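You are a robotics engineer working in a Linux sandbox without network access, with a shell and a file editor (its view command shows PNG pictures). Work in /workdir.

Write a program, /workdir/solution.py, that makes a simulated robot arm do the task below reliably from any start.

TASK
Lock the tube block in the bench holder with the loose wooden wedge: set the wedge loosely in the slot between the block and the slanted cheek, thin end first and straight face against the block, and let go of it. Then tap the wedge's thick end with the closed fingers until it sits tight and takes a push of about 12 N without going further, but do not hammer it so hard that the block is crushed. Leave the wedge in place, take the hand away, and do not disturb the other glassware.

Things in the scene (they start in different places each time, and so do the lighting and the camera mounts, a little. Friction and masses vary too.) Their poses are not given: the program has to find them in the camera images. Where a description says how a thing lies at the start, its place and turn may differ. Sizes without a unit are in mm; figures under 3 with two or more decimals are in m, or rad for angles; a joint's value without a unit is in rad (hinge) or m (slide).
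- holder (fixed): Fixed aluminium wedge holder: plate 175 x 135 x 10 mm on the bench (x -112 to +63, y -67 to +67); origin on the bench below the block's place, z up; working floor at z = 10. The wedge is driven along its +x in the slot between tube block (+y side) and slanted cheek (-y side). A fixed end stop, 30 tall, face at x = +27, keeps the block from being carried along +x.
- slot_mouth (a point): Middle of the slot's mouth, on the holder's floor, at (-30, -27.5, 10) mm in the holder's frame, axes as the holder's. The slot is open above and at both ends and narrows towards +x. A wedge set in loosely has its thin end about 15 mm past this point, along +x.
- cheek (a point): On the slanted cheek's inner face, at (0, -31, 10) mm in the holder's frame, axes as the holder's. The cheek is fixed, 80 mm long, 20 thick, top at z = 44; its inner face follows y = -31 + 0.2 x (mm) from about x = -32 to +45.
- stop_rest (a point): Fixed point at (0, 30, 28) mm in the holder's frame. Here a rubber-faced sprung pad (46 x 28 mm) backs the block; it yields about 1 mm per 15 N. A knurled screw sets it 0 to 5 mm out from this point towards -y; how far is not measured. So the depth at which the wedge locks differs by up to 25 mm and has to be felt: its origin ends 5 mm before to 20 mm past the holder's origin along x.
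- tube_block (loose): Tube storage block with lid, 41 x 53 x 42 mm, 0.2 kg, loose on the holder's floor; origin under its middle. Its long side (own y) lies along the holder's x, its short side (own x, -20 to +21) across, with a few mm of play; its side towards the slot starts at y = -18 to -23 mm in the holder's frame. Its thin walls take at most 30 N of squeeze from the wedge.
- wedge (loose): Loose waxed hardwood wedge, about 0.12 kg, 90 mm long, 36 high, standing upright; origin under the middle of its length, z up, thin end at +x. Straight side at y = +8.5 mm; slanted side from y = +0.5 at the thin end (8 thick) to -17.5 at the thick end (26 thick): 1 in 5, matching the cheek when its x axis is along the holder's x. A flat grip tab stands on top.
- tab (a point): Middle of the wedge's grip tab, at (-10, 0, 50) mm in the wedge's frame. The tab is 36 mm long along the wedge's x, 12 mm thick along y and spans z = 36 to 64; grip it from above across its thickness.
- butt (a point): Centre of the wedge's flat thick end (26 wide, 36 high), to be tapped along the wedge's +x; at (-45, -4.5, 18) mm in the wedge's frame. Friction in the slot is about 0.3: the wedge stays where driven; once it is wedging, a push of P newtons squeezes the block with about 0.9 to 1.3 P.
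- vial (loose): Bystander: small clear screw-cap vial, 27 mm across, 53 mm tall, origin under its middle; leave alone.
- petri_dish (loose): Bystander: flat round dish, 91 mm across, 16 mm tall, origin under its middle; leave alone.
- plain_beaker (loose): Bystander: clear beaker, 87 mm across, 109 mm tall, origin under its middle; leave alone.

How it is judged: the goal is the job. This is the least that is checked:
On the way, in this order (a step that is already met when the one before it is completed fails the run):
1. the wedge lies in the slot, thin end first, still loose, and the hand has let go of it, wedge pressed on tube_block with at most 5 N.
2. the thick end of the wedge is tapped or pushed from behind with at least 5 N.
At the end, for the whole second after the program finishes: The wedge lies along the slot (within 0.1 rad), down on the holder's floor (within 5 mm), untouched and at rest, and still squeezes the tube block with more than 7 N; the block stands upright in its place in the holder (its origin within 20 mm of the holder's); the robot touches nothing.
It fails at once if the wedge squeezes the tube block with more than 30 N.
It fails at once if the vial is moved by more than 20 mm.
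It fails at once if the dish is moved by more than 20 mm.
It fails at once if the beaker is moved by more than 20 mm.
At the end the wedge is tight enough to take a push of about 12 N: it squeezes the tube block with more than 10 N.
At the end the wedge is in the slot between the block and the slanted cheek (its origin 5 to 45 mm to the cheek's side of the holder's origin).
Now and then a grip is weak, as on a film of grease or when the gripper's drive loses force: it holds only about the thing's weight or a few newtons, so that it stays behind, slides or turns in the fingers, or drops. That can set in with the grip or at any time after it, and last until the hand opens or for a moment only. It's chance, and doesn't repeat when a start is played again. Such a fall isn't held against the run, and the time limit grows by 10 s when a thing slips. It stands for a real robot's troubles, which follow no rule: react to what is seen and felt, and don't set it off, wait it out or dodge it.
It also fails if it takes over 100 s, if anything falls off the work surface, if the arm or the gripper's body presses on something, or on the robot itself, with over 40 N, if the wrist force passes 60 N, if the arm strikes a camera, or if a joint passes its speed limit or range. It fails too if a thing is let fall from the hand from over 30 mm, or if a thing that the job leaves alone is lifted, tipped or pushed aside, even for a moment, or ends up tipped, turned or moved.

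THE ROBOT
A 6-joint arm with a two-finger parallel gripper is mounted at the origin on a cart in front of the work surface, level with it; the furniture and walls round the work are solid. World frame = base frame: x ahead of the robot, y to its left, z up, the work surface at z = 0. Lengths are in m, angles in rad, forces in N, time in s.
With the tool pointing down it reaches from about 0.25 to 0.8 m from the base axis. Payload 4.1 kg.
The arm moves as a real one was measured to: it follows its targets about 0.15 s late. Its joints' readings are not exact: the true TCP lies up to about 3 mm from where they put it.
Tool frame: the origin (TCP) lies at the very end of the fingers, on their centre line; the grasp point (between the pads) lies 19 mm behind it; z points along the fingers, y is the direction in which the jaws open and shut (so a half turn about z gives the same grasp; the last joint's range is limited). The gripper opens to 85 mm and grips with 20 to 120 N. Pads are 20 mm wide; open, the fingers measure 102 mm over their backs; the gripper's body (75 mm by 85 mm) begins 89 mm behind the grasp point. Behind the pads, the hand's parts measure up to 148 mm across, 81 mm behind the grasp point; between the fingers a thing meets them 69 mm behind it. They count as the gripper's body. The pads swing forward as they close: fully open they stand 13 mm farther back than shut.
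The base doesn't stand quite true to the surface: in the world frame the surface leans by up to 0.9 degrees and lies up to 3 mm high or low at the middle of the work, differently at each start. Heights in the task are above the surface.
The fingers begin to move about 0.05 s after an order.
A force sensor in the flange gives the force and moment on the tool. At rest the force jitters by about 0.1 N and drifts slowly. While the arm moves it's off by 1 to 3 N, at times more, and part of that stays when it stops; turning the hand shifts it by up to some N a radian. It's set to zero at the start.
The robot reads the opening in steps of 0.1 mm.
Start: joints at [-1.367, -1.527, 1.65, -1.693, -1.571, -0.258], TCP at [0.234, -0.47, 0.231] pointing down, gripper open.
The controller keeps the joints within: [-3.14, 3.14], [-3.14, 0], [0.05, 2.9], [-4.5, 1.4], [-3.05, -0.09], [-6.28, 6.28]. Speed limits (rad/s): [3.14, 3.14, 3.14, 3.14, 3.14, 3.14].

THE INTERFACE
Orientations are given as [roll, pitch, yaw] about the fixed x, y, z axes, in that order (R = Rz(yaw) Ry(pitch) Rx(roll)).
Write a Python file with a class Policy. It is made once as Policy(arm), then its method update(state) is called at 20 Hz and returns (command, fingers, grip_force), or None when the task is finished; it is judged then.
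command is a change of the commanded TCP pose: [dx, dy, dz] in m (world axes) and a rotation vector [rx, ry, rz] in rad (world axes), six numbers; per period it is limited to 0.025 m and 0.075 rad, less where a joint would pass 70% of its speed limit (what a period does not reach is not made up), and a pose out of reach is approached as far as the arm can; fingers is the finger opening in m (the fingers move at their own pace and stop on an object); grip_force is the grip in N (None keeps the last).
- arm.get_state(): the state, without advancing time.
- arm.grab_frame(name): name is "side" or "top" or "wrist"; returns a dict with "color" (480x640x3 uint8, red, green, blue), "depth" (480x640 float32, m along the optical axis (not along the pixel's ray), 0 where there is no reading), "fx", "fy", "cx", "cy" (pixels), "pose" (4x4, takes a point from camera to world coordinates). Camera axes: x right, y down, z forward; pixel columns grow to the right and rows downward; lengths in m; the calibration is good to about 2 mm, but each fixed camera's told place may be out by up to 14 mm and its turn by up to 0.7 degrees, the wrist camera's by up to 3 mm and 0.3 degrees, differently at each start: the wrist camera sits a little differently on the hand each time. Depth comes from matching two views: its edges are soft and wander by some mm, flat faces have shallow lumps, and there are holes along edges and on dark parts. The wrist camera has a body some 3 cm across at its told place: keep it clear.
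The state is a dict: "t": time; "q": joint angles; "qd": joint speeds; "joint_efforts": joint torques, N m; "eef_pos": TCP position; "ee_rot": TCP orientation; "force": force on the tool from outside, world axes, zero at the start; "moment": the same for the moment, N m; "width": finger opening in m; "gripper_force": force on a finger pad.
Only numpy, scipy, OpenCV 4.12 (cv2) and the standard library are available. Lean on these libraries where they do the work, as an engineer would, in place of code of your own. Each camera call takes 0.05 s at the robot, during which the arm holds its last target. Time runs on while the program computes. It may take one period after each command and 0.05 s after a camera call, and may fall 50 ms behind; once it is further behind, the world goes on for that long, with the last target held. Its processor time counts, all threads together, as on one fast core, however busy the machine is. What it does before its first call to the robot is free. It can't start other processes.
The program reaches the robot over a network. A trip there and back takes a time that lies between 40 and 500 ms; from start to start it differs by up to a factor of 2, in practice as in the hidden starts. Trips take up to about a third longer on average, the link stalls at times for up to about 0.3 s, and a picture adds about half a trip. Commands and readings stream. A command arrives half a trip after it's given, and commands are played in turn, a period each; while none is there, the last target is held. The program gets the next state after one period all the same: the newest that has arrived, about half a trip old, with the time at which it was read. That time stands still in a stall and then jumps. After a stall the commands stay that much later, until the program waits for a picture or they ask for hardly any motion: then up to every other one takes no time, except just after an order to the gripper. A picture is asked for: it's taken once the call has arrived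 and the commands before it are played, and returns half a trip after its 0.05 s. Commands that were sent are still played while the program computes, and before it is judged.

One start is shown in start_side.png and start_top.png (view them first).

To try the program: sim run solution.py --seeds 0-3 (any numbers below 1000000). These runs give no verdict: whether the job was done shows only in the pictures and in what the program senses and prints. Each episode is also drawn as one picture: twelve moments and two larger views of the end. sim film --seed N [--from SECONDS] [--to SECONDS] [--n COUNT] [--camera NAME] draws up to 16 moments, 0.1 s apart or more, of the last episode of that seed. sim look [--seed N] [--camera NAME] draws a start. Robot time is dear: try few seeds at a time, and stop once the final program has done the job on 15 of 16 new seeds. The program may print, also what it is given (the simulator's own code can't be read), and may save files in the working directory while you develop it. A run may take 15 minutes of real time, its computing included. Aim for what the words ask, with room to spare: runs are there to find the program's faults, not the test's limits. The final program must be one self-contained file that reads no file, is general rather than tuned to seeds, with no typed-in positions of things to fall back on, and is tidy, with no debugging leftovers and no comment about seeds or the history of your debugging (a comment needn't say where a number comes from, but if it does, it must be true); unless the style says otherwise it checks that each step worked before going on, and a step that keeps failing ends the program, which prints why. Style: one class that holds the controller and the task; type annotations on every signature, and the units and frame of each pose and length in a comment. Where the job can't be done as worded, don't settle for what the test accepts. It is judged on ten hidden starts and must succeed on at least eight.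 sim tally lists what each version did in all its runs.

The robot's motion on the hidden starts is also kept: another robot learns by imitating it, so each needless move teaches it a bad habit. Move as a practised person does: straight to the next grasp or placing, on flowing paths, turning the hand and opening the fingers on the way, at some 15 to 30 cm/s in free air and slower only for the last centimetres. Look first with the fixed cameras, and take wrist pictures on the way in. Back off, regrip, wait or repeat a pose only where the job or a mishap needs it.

View /workdir/start_side.png

View /workdir/start_top.png

```bash
cd /workdir; ls -la; sim --help; sim run --help; sim look --help; sim film --help; nproc; python3 --version; python3 -c "import numpy, scipy, cv2; print(numpy.__version__, scipy.__version__, cv2.__version__)"; pip list 2>/dev/null
```

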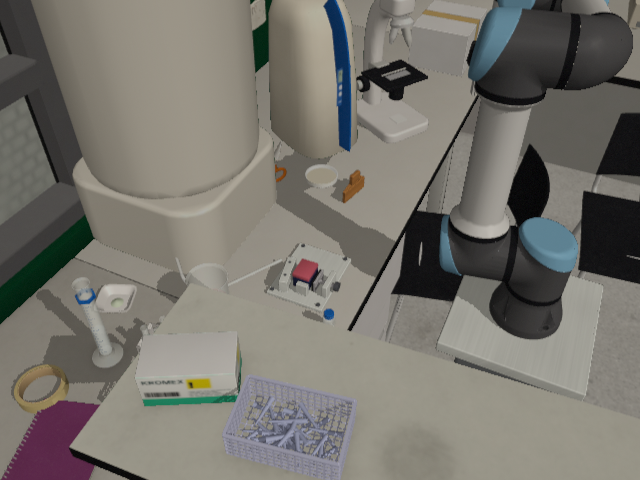

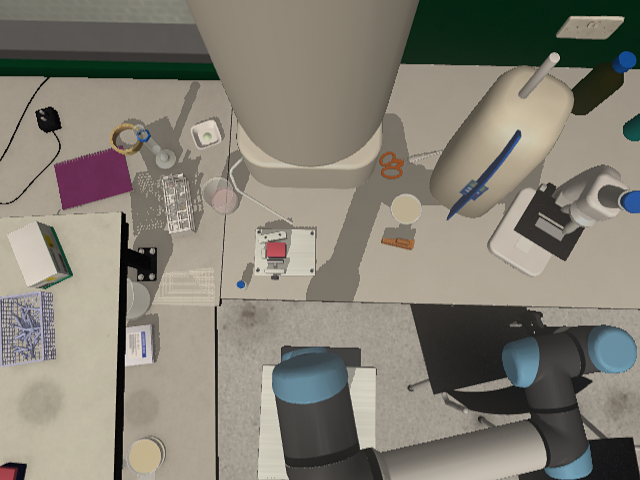

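```text
total 720
drwxr-xr-x  3 agent agent   4096 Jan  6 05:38 .
drwxr-xr-x 23 root  root    4096 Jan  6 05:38 ..
drwxr-xr-x  2 agent agent   4096 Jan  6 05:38 pics
-rw-r--r--  1 agent agent 352485 Jan  1  1970 start_side.png
-rw-r--r--  1 agent agent 366162 Jan  1  1970 start_top.png
usage: sim [-h] {run,look,film,tally} ...

positional arguments:
  {run,look,film,tally}

options:
  -h, --help            show this help message and exit
usage: sim run [-h] [--seeds SEEDS] [--film] program

positional arguments:
  program

options:
  -h, --help     show this help message and exit
  --seeds SEEDS
  --film
usage: sim look [-h] [--seed SEED] [--camera CAMERA]

options:
  -h, --help       show this help message and exit
  --seed SEED
  --camera CAMERA
usage: sim film [-h] [--seed SEED] [--from START] [--to STOP] [--n N]
                [--camera CAMERA]

options:
  -h, --help       show this help message and exit
  --seed SEED
  --from START
  --to STOP
  --n N
  --camera CAMERA
4
Python 3.13.15
2.3.5 1.16.1 4.12.0
```

```bash
cd /workdir; mkdir -p dev data; cat > dev/cap.py <<'E'
import numpy as np, pickle, time, os
class Policy:
    def __init__(s, arm):
        s.arm=arm
        st=arm.get_state(); print(st)
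        d={}
        for n in ['top','side','wrist']:
            d[n]=arm.grab_frame(n); print(n, arm.get_state()['t'], d[n]['pose'].round(3), d[n]['fx'],d[n]['fy'],d[n]['cx'],d[n]['cy'], d[n].keys())
        d['state']=st
        k=0
        while os.path.exists(f'/workdir/data/cap{k}.pkl'): k+=1
        pickle.dump(d,open(f'/workdir/data/cap{k}.pkl','wb')); print('saved',k)
    def update(s,state):
        return None
E
time sim run dev/cap.py --seeds 0; ls data pics; sim tally
```

```bash
cd /workdir; time sim look --seed 1; sim look --seed 2 --camera top; ls pics
```

```text
seed 0: ran (2.38 s)
  peaks (forces smoothed over 0.04 s; joint_speed as a share of its limit): {'wrist_N': 0.02, 'joint_speed': 0.0}
  printed:
    {'t': 0.0, 'q': array([-1.367112, -1.527108,  1.649616, -1.6932  , -1.5708  , -0.25812 ]), 'qd': array([ 0.00033612, -0.00022281, -0.00138049, -0.00027311, -0.00093171,
           -0.00033998]), 'joint_efforts': array([-1.26573277e-01, -2.45233175e+01, -2.29802372e+01, -2.57284960e+00,
           -3.77546443e-03,  1.71869227e-02]), 'eef_pos': array([ 0.23390387, -0.46999343,  0.23115494]), 'ee_rot': array([-3.14156957e+00,  1.01808248e-04, -1.10899200e+00]), 'force': array([0., 0., 0.]), 'moment': array([-4.26964389e-05, -6.00752536e-04,  3.63401457e-04]), 'gripper_force': 0.0, 'width': 0.085412}
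    top 0.2583 [[-0.003 -0.984  0.177  0.283]
     [-1.     0.004  0.006 -0.006]
     [-0.007 -0.177 -0.984  1.361]
     [ 0.     0.     0.     1.   ]] 467.61381728198387 467.61381728198387 322.4322603219437 242.93790050494252 dict_keys(['color', 'depth', 'fx', 'fy', 'cx', 'cy', 'pose'])
    side 0.6167 [[-0.906 -0.274  0.324  0.013]
     [-0.424  0.603 -0.676  0.969]
     [-0.01  -0.75  -0.662  1.024]
     [ 0.     0.     0.     1.   ]] 599.1438181905438 599.1438181905438 322.57221091845923 227.91042743241024 dict_keys(['color', 'depth', 'fx', 'fy', 'cx', 'cy', 'pose'])
    wrist 0.975 [[-0.895 -0.433 -0.107  0.268]
     [-0.446  0.869  0.214 -0.532]
     [ 0.     0.239 -0.971  0.42 ]
     [ 0.     0.     0.     1.   ]] 512.630327615758 512.630327615758 314.20756228646525 239.46399646503755 dict_keys(['color', 'depth', 'fx', 'fy', 'cx', 'cy', 'pose'])
    saved 0
1 run
data:
cap0.pkl

pics:
version 1, dev/cap.py: 1 runs, on seeds 0; peak wrist force 0 N, highest fall 0 mm, largest shift of a thing to be left alone 0 mm
The program as it stands hasn't run.

real	0m5.598s
user	0m0.026s
sys	0m0.000s
```

```text
picture: /workdir/pics/look_1.png
picture: /workdir/pics/look_2.png
look_1.png
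look_2.png

real	0m1.985s
user	0m0.023s
sys	0m0.004s
```

View /workdir/pics/look_1.png

View /workdir/pics/look_2.png

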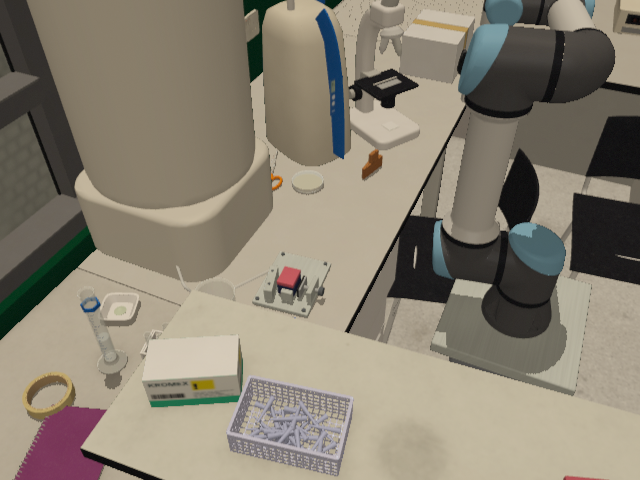

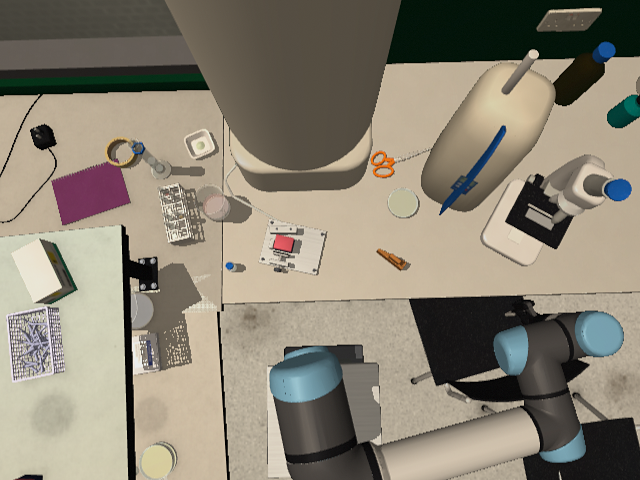

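```bash
cd /workdir; for s in 3 4 5 6 7 8 9 10 11 12 13 14; do sim look --seed $s --camera top >/dev/null; done; cat > dev/v1.py <<'E'
import cv2, numpy as np, pickle
ims=[cv2.resize(cv2.imread(f'pics/look_{s}.png')[130:320,180:480],None,fx=1.6,fy=1.6,interpolation=cv2.INTER_CUBIC) for s in range(3,15)]
cv2.imwrite('pics/m.png',np.vstack([np.hstack(ims[i*3:i*3+3]) for i in range(4)]))
d=pickle.load(open('data/cap0.pkl','rb'))
def cloud(f):
    v,u=np.mgrid[:480,:640]; z=f['depth']
    p=np.stack([(u-f['cx'])/f['fx']*z,(v-f['cy'])/f['fy']*z,z],-1)
    return p@f['pose'][:3,:3].T+f['pose'][:3,3]
out=[]
for n,(r,c) in dict(top=(slice(160,310),slice(200,450)),side=(slice(160,340),slice(200,450))).items():
    f=d[n];P=cloud(f)
    h=cv2.applyColorMap(np.clip((P[...,2]+.02)/.1*255,0,255).astype(np.uint8),cv2.COLORMAP_TURBO);h[f['depth']==0]=0
    out.append(cv2.resize(np.hstack([f['color'][r,c,::-1],h[r,c]]),None,fx=3,fy=3,interpolation=cv2.INTER_NEAREST))
cv2.imwrite('pics/d.png',np.vstack(out))
cv2.imwrite('pics/w.png',d['wrist']['color'][...,::-1])
P=cloud(d['top'])
for uv in [(275,250),(398,243),(406,208),(310,160),(310,185),(340,295),(241,285),(220,195),(470,205),(455,215)]: print(uv,P[uv[1],uv[0]].round(3))
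E
python3 dev/v1.py
```

View /workdir/pics/m.png

View /workdir/pics/d.png

View /workdir/pics/w.png

```text
(275, 250) [0.503 0.14  0.019]
(398, 243) [ 0.524 -0.22   0.009]
(406, 208) [ 0.625 -0.243  0.03 ]
(310, 160) [0.66  0.028 0.339]
(310, 185) [0.664 0.035 0.133]
(340, 295) [ 0.373 -0.048  0.009]
(241, 285) [0.402 0.235 0.024]
(220, 195) [0.658 0.296 0.061]
(470, 205) [ 0.593 -0.383  0.18 ]
(455, 215) [ 0.582 -0.36   0.117]
```

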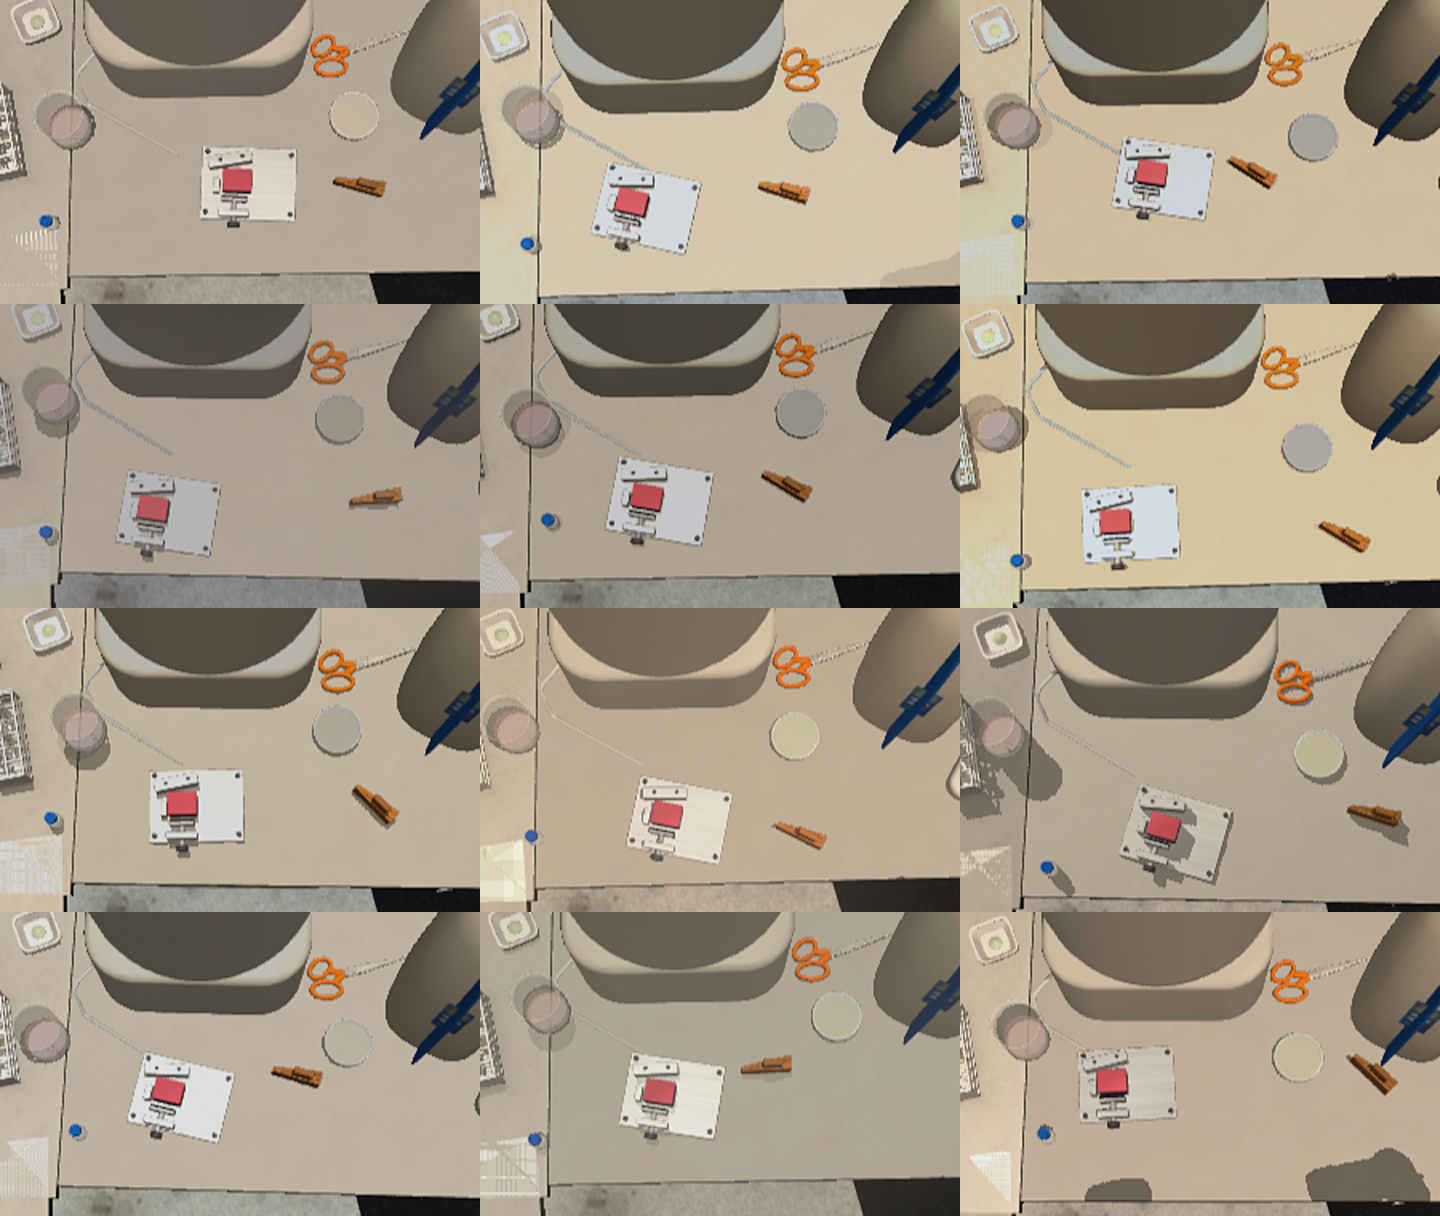

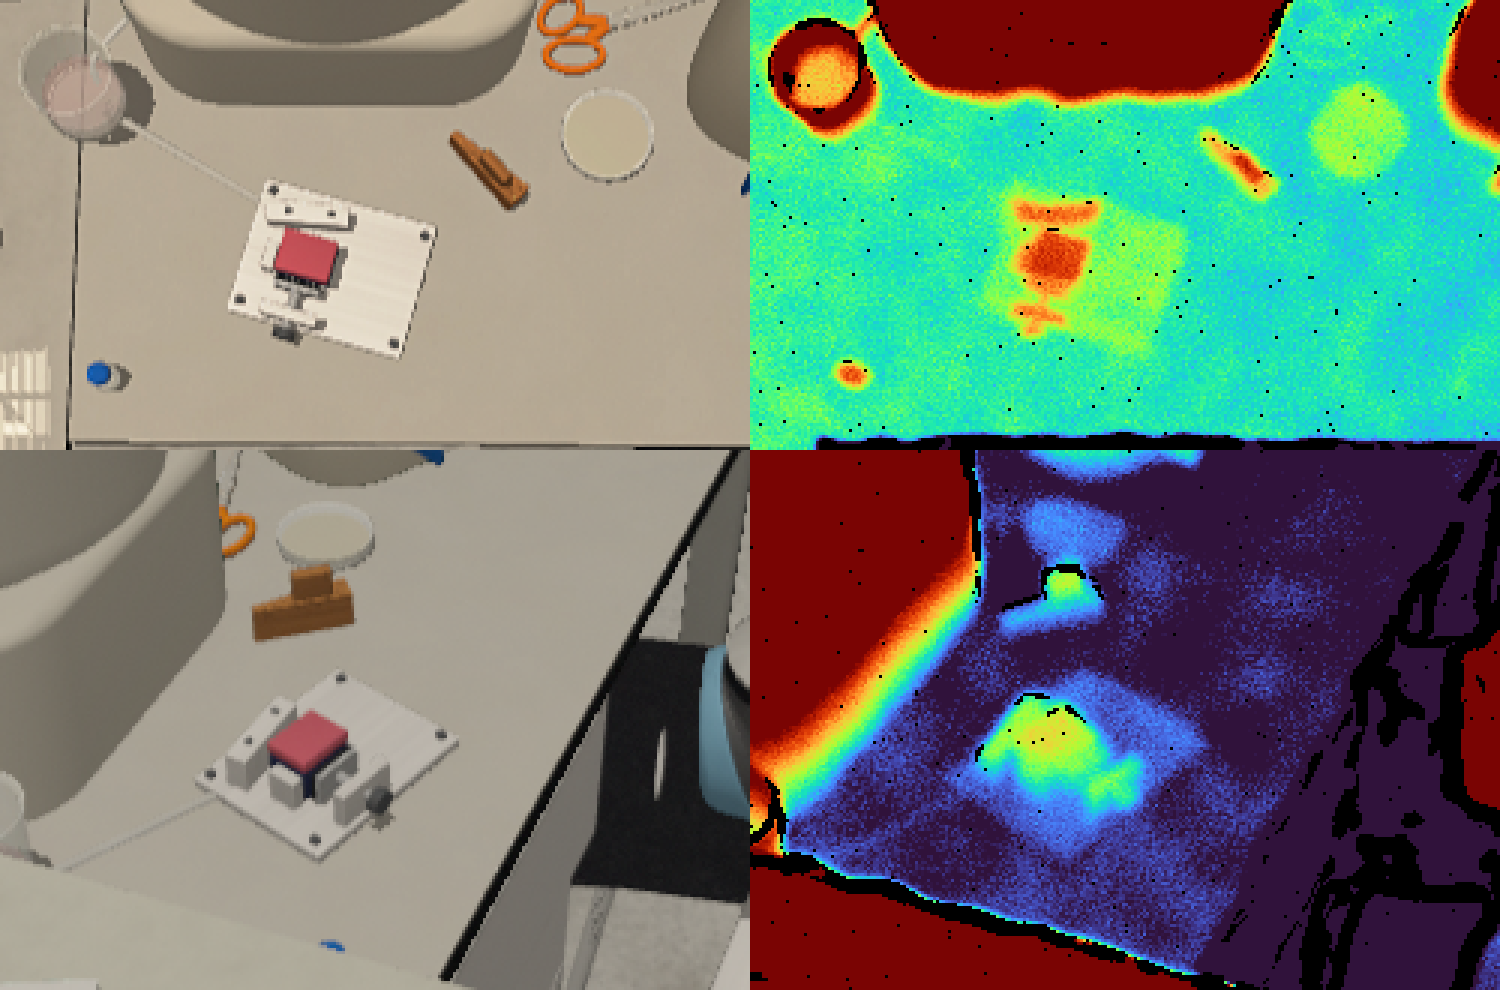

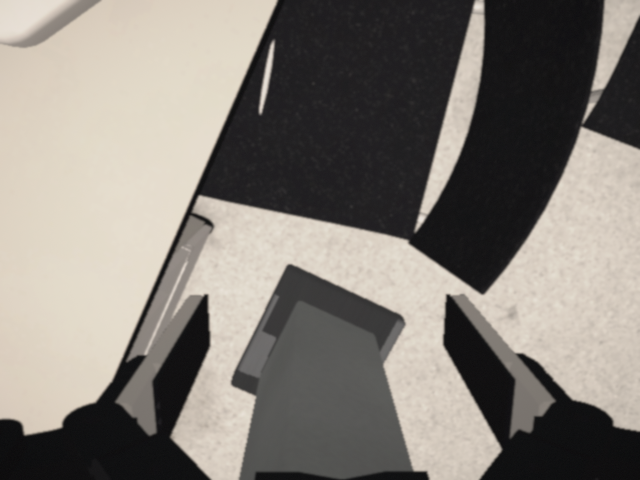

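```bash
cd /workdir; cat > dev/lib.py <<'E'
import cv2, numpy as np, pickle
def cloud(f):
    v,u=np.mgrid[:480,:640]; z=f['depth']
    p=np.stack([(u-f['cx'])/f['fx']*z,(v-f['cy'])/f['fy']*z,z],-1)
    return p@f['pose'][:3,:3].T+f['pose'][:3,3]
def hmap(f,lo=-.01,hi=.08):
    P=cloud(f)
    h=cv2.applyColorMap(np.clip((P[...,2]-lo)/(hi-lo)*255,0,255).astype(np.uint8),cv2.COLORMAP_TURBO);h[f['depth']==0]=0
    return h
E
cat > dev/v2.py <<'E'
import sys; sys.path.insert(0,'dev')
from lib import *
d=pickle.load(open('data/cap0.pkl','rb')); f=d['top']; P=cloud(f)
hsv=cv2.cvtColor(f['color'],cv2.COLOR_RGB2HSV)
for n,(u,v) in dict(w=(362,217),w2=(370,224),w3=(352,207),lid=(302,245),sc=(392,181),s1=(291,223),s2=(342,238),s3=(331,274),s4=(280,260),pl=(325,250),b=(370,270)).items(): print(n,P[v,u].round(3),hsv[v,u],f['color'][v,u])
# obstacle map
g=np.zeros((500,700),np.float32)
for n in ['top','side']:
    f=d[n];Q=cloud(f)[f['depth']>0]
    r=((1.0-Q[:,0])*500).astype(int);c=((0.7-Q[:,1])*500).astype(int);k=(r>=0)&(r<500)&(c>=0)&(c<700)&(Q[:,2]<.6)
    np.maximum.at(g,(r[k],c[k]),Q[k,2])
im=cv2.applyColorMap((cv2.dilate(g,np.ones((2,2)))/.6*255).astype(np.uint8),cv2.COLORMAP_TURBO)
im=cv2.resize(im,None,fx=2,fy=2)
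for i in range(0,1400,100): cv2.line(im,(i,0),(i,999),(255,255,255),1); cv2.putText(im,f'{.7-i/1000:.1f}',(i+2,15),0,.5,(255,255,255))
for i in range(0,1000,100): cv2.line(im,(0,i),(1399,i),(255,255,255),1); cv2.putText(im,f'{1-i/1000:.1f}',(2,i-3),0,.5,(255,255,255))
cv2.imwrite('pics/d.png',im)
E
python3 dev/v2.py
```

View /workdir/pics/d.png

```text
w [ 0.595 -0.113  0.045] [ 13 175 118] [118  73  37]
w2 [ 0.574 -0.135  0.044] [ 13 176 142] [142  86  44]
w3 [ 0.626 -0.085  0.037] [ 13 178 130] [130  78  39]
lid [0.51  0.059 0.064] [178 151 194] [194  79  86]
sc [ 0.711 -0.207  0.016] [ 14  81 176] [176 146 120]
s1 [0.583 0.094 0.02 ] [30  8 68] [68 68 66]
s2 [ 0.537 -0.055  0.027] [23 14 74] [74 73 70]
s3 [ 0.432 -0.022  0.028] [30  7 69] [69 69 67]
s4 [0.473 0.124 0.025] [15  9 57] [57 56 55]
pl [ 0.502 -0.006  0.025] [ 20  34 226] [226 216 196]
b [ 0.445 -0.136  0.01 ] [ 19  46 181] [181 169 148]
```

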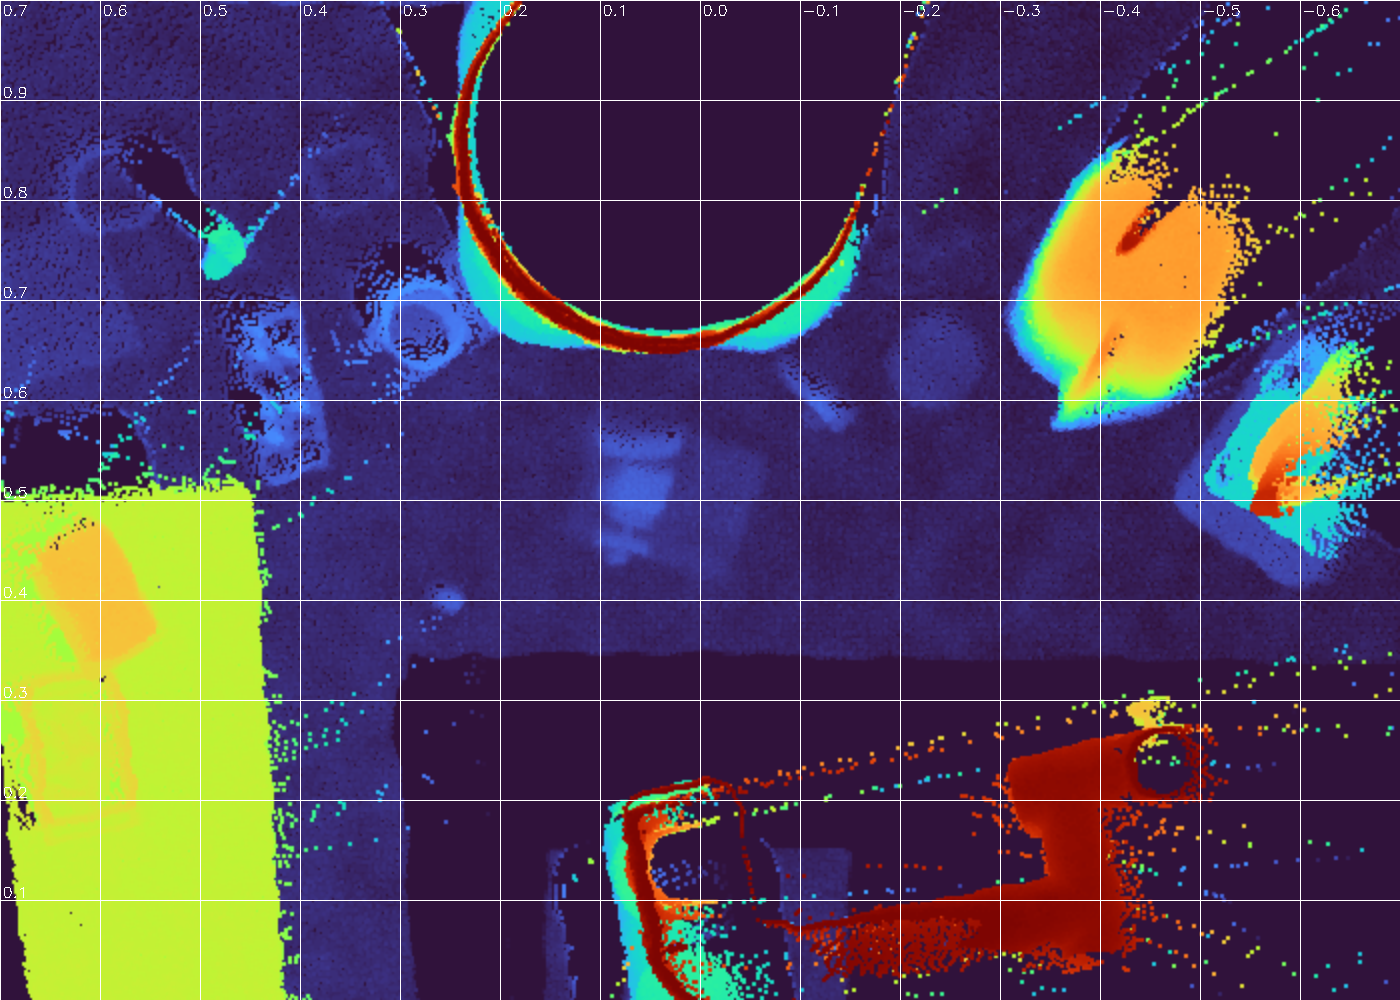

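```bash
cd /workdir; for s in $(seq 15 79); do sim look --seed $s --camera top >/dev/null; done; cat > dev/v3.py <<'E'
import sys; sys.path.insert(0,'dev')
from lib import *
d=pickle.load(open('data/cap0.pkl','rb')); f=d['top']
def bp(u,v,z):
    r=f['pose'][:3,:3]@np.array([(u-f['cx'])/f['fx'],(v-f['cy'])/f['fy'],1]);o=f['pose'][:3,3]
    return (o+r*(z-o[2])/r[2])[:2]
rows=[]
for s in range(2,80):
    im=cv2.imread(f'pics/look_{s}.png');hsv=cv2.cvtColor(im,cv2.COLOR_BGR2HSV)
    m=cv2.inRange(hsv,(8,140,40),(18,255,255));n,l,st,c=cv2.connectedComponentsWithStats(m)
    cand=[i for i in range(1,n) if st[i,4]>80 and 190<c[i,1]<310 and 280<c[i,0]<520]
    sc=[i for i in range(1,n) if st[i,4]>60 and 135<c[i,1]<185 and 350<c[i,0]<430]
    off=np.array([391,165.])-np.average(c[sc],0,st[sc,4]) if sc else 0
    r=cv2.inRange(hsv,(170,110,60),(180,255,255))|cv2.inRange(hsv,(0,110,60),(3,255,255));r[:200]=0;r[:,:230]=0;r[310:]=0
    v,u=np.nonzero(r);b=bp(*(np.array([np.median(u),np.median(v)])+off),.06)
    if not cand: print(s,'none');continue
    i=max(cand,key=lambda i:st[i,4]);v,u=np.nonzero(l==i);e=np.linalg.eigh(np.cov(u,v))[1][:,1];e*=-np.sign(e[0])
    w=bp(*(c[i]+off),.045);rows.append([s,*w,np.degrees(np.arctan2(-e[0],-e[1])),*b])
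rows=np.array(rows);np.set_printoptions(suppress=True,precision=3)
print(rows.min(0),rows.max(0));print(rows[np.argsort(-rows[:,1])][:25])
E
python3 dev/v3.py; sim look --seed 14 --camera side
```

View /workdir/pics/look_14.png

```text
6 none
15 none
20 none
25 none
41 none
42 none
54 none
63 none
66 none
70 none
71 none
[ 2.     0.385 -0.427 47.1    0.451 -0.096] [ 79.      0.587  -0.116 108.049   0.589   0.2  ]
[[ 23.      0.587  -0.329  68.162   0.569   0.133]
 [ 49.      0.585  -0.27   84.365   0.5     0.141]
 [ 14.      0.576  -0.348  53.236   0.563   0.122]
 [ 79.      0.573  -0.204  84.659   0.529   0.096]
 [ 44.      0.573  -0.315  74.132   0.535  -0.007]
 [ 27.      0.572  -0.116  56.052   0.481   0.055]
 [ 12.      0.57   -0.148  78.973   0.541   0.086]
 [ 24.      0.568  -0.343  73.313   0.466   0.126]
 [ 13.      0.556  -0.137  93.8     0.503   0.076]
 [  5.      0.551  -0.141  62.849   0.548   0.044]
 [ 47.      0.549  -0.259  98.408   0.5     0.007]
 [ 30.      0.546  -0.353  86.524   0.533  -0.017]
 [ 53.      0.542  -0.173  65.056   0.516   0.137]
 [ 75.      0.542  -0.221  98.293   0.502   0.077]
 [ 46.      0.54   -0.359  80.165   0.539   0.086]
 [ 52.      0.538  -0.291  77.286   0.53    0.056]
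 [ 22.      0.535  -0.259  49.377   0.5     0.025]
 [ 31.      0.527  -0.365 108.049   0.564  -0.096]
 [ 43.      0.526  -0.172 103.089   0.475   0.047]
 [  4.      0.524  -0.167  78.028   0.503   0.109]
 [ 65.      0.523  -0.207  49.145   0.475   0.023]
 [ 34.      0.523  -0.262  80.106   0.453   0.17 ]
 [ 16.      0.522  -0.266  90.656   0.515  -0.075]
 [ 39.      0.52   -0.354  89.618   0.465   0.081]
 [ 32.      0.518  -0.378  81.31    0.451   0.148]]
picture: /workdir/pics/look_80.png
```

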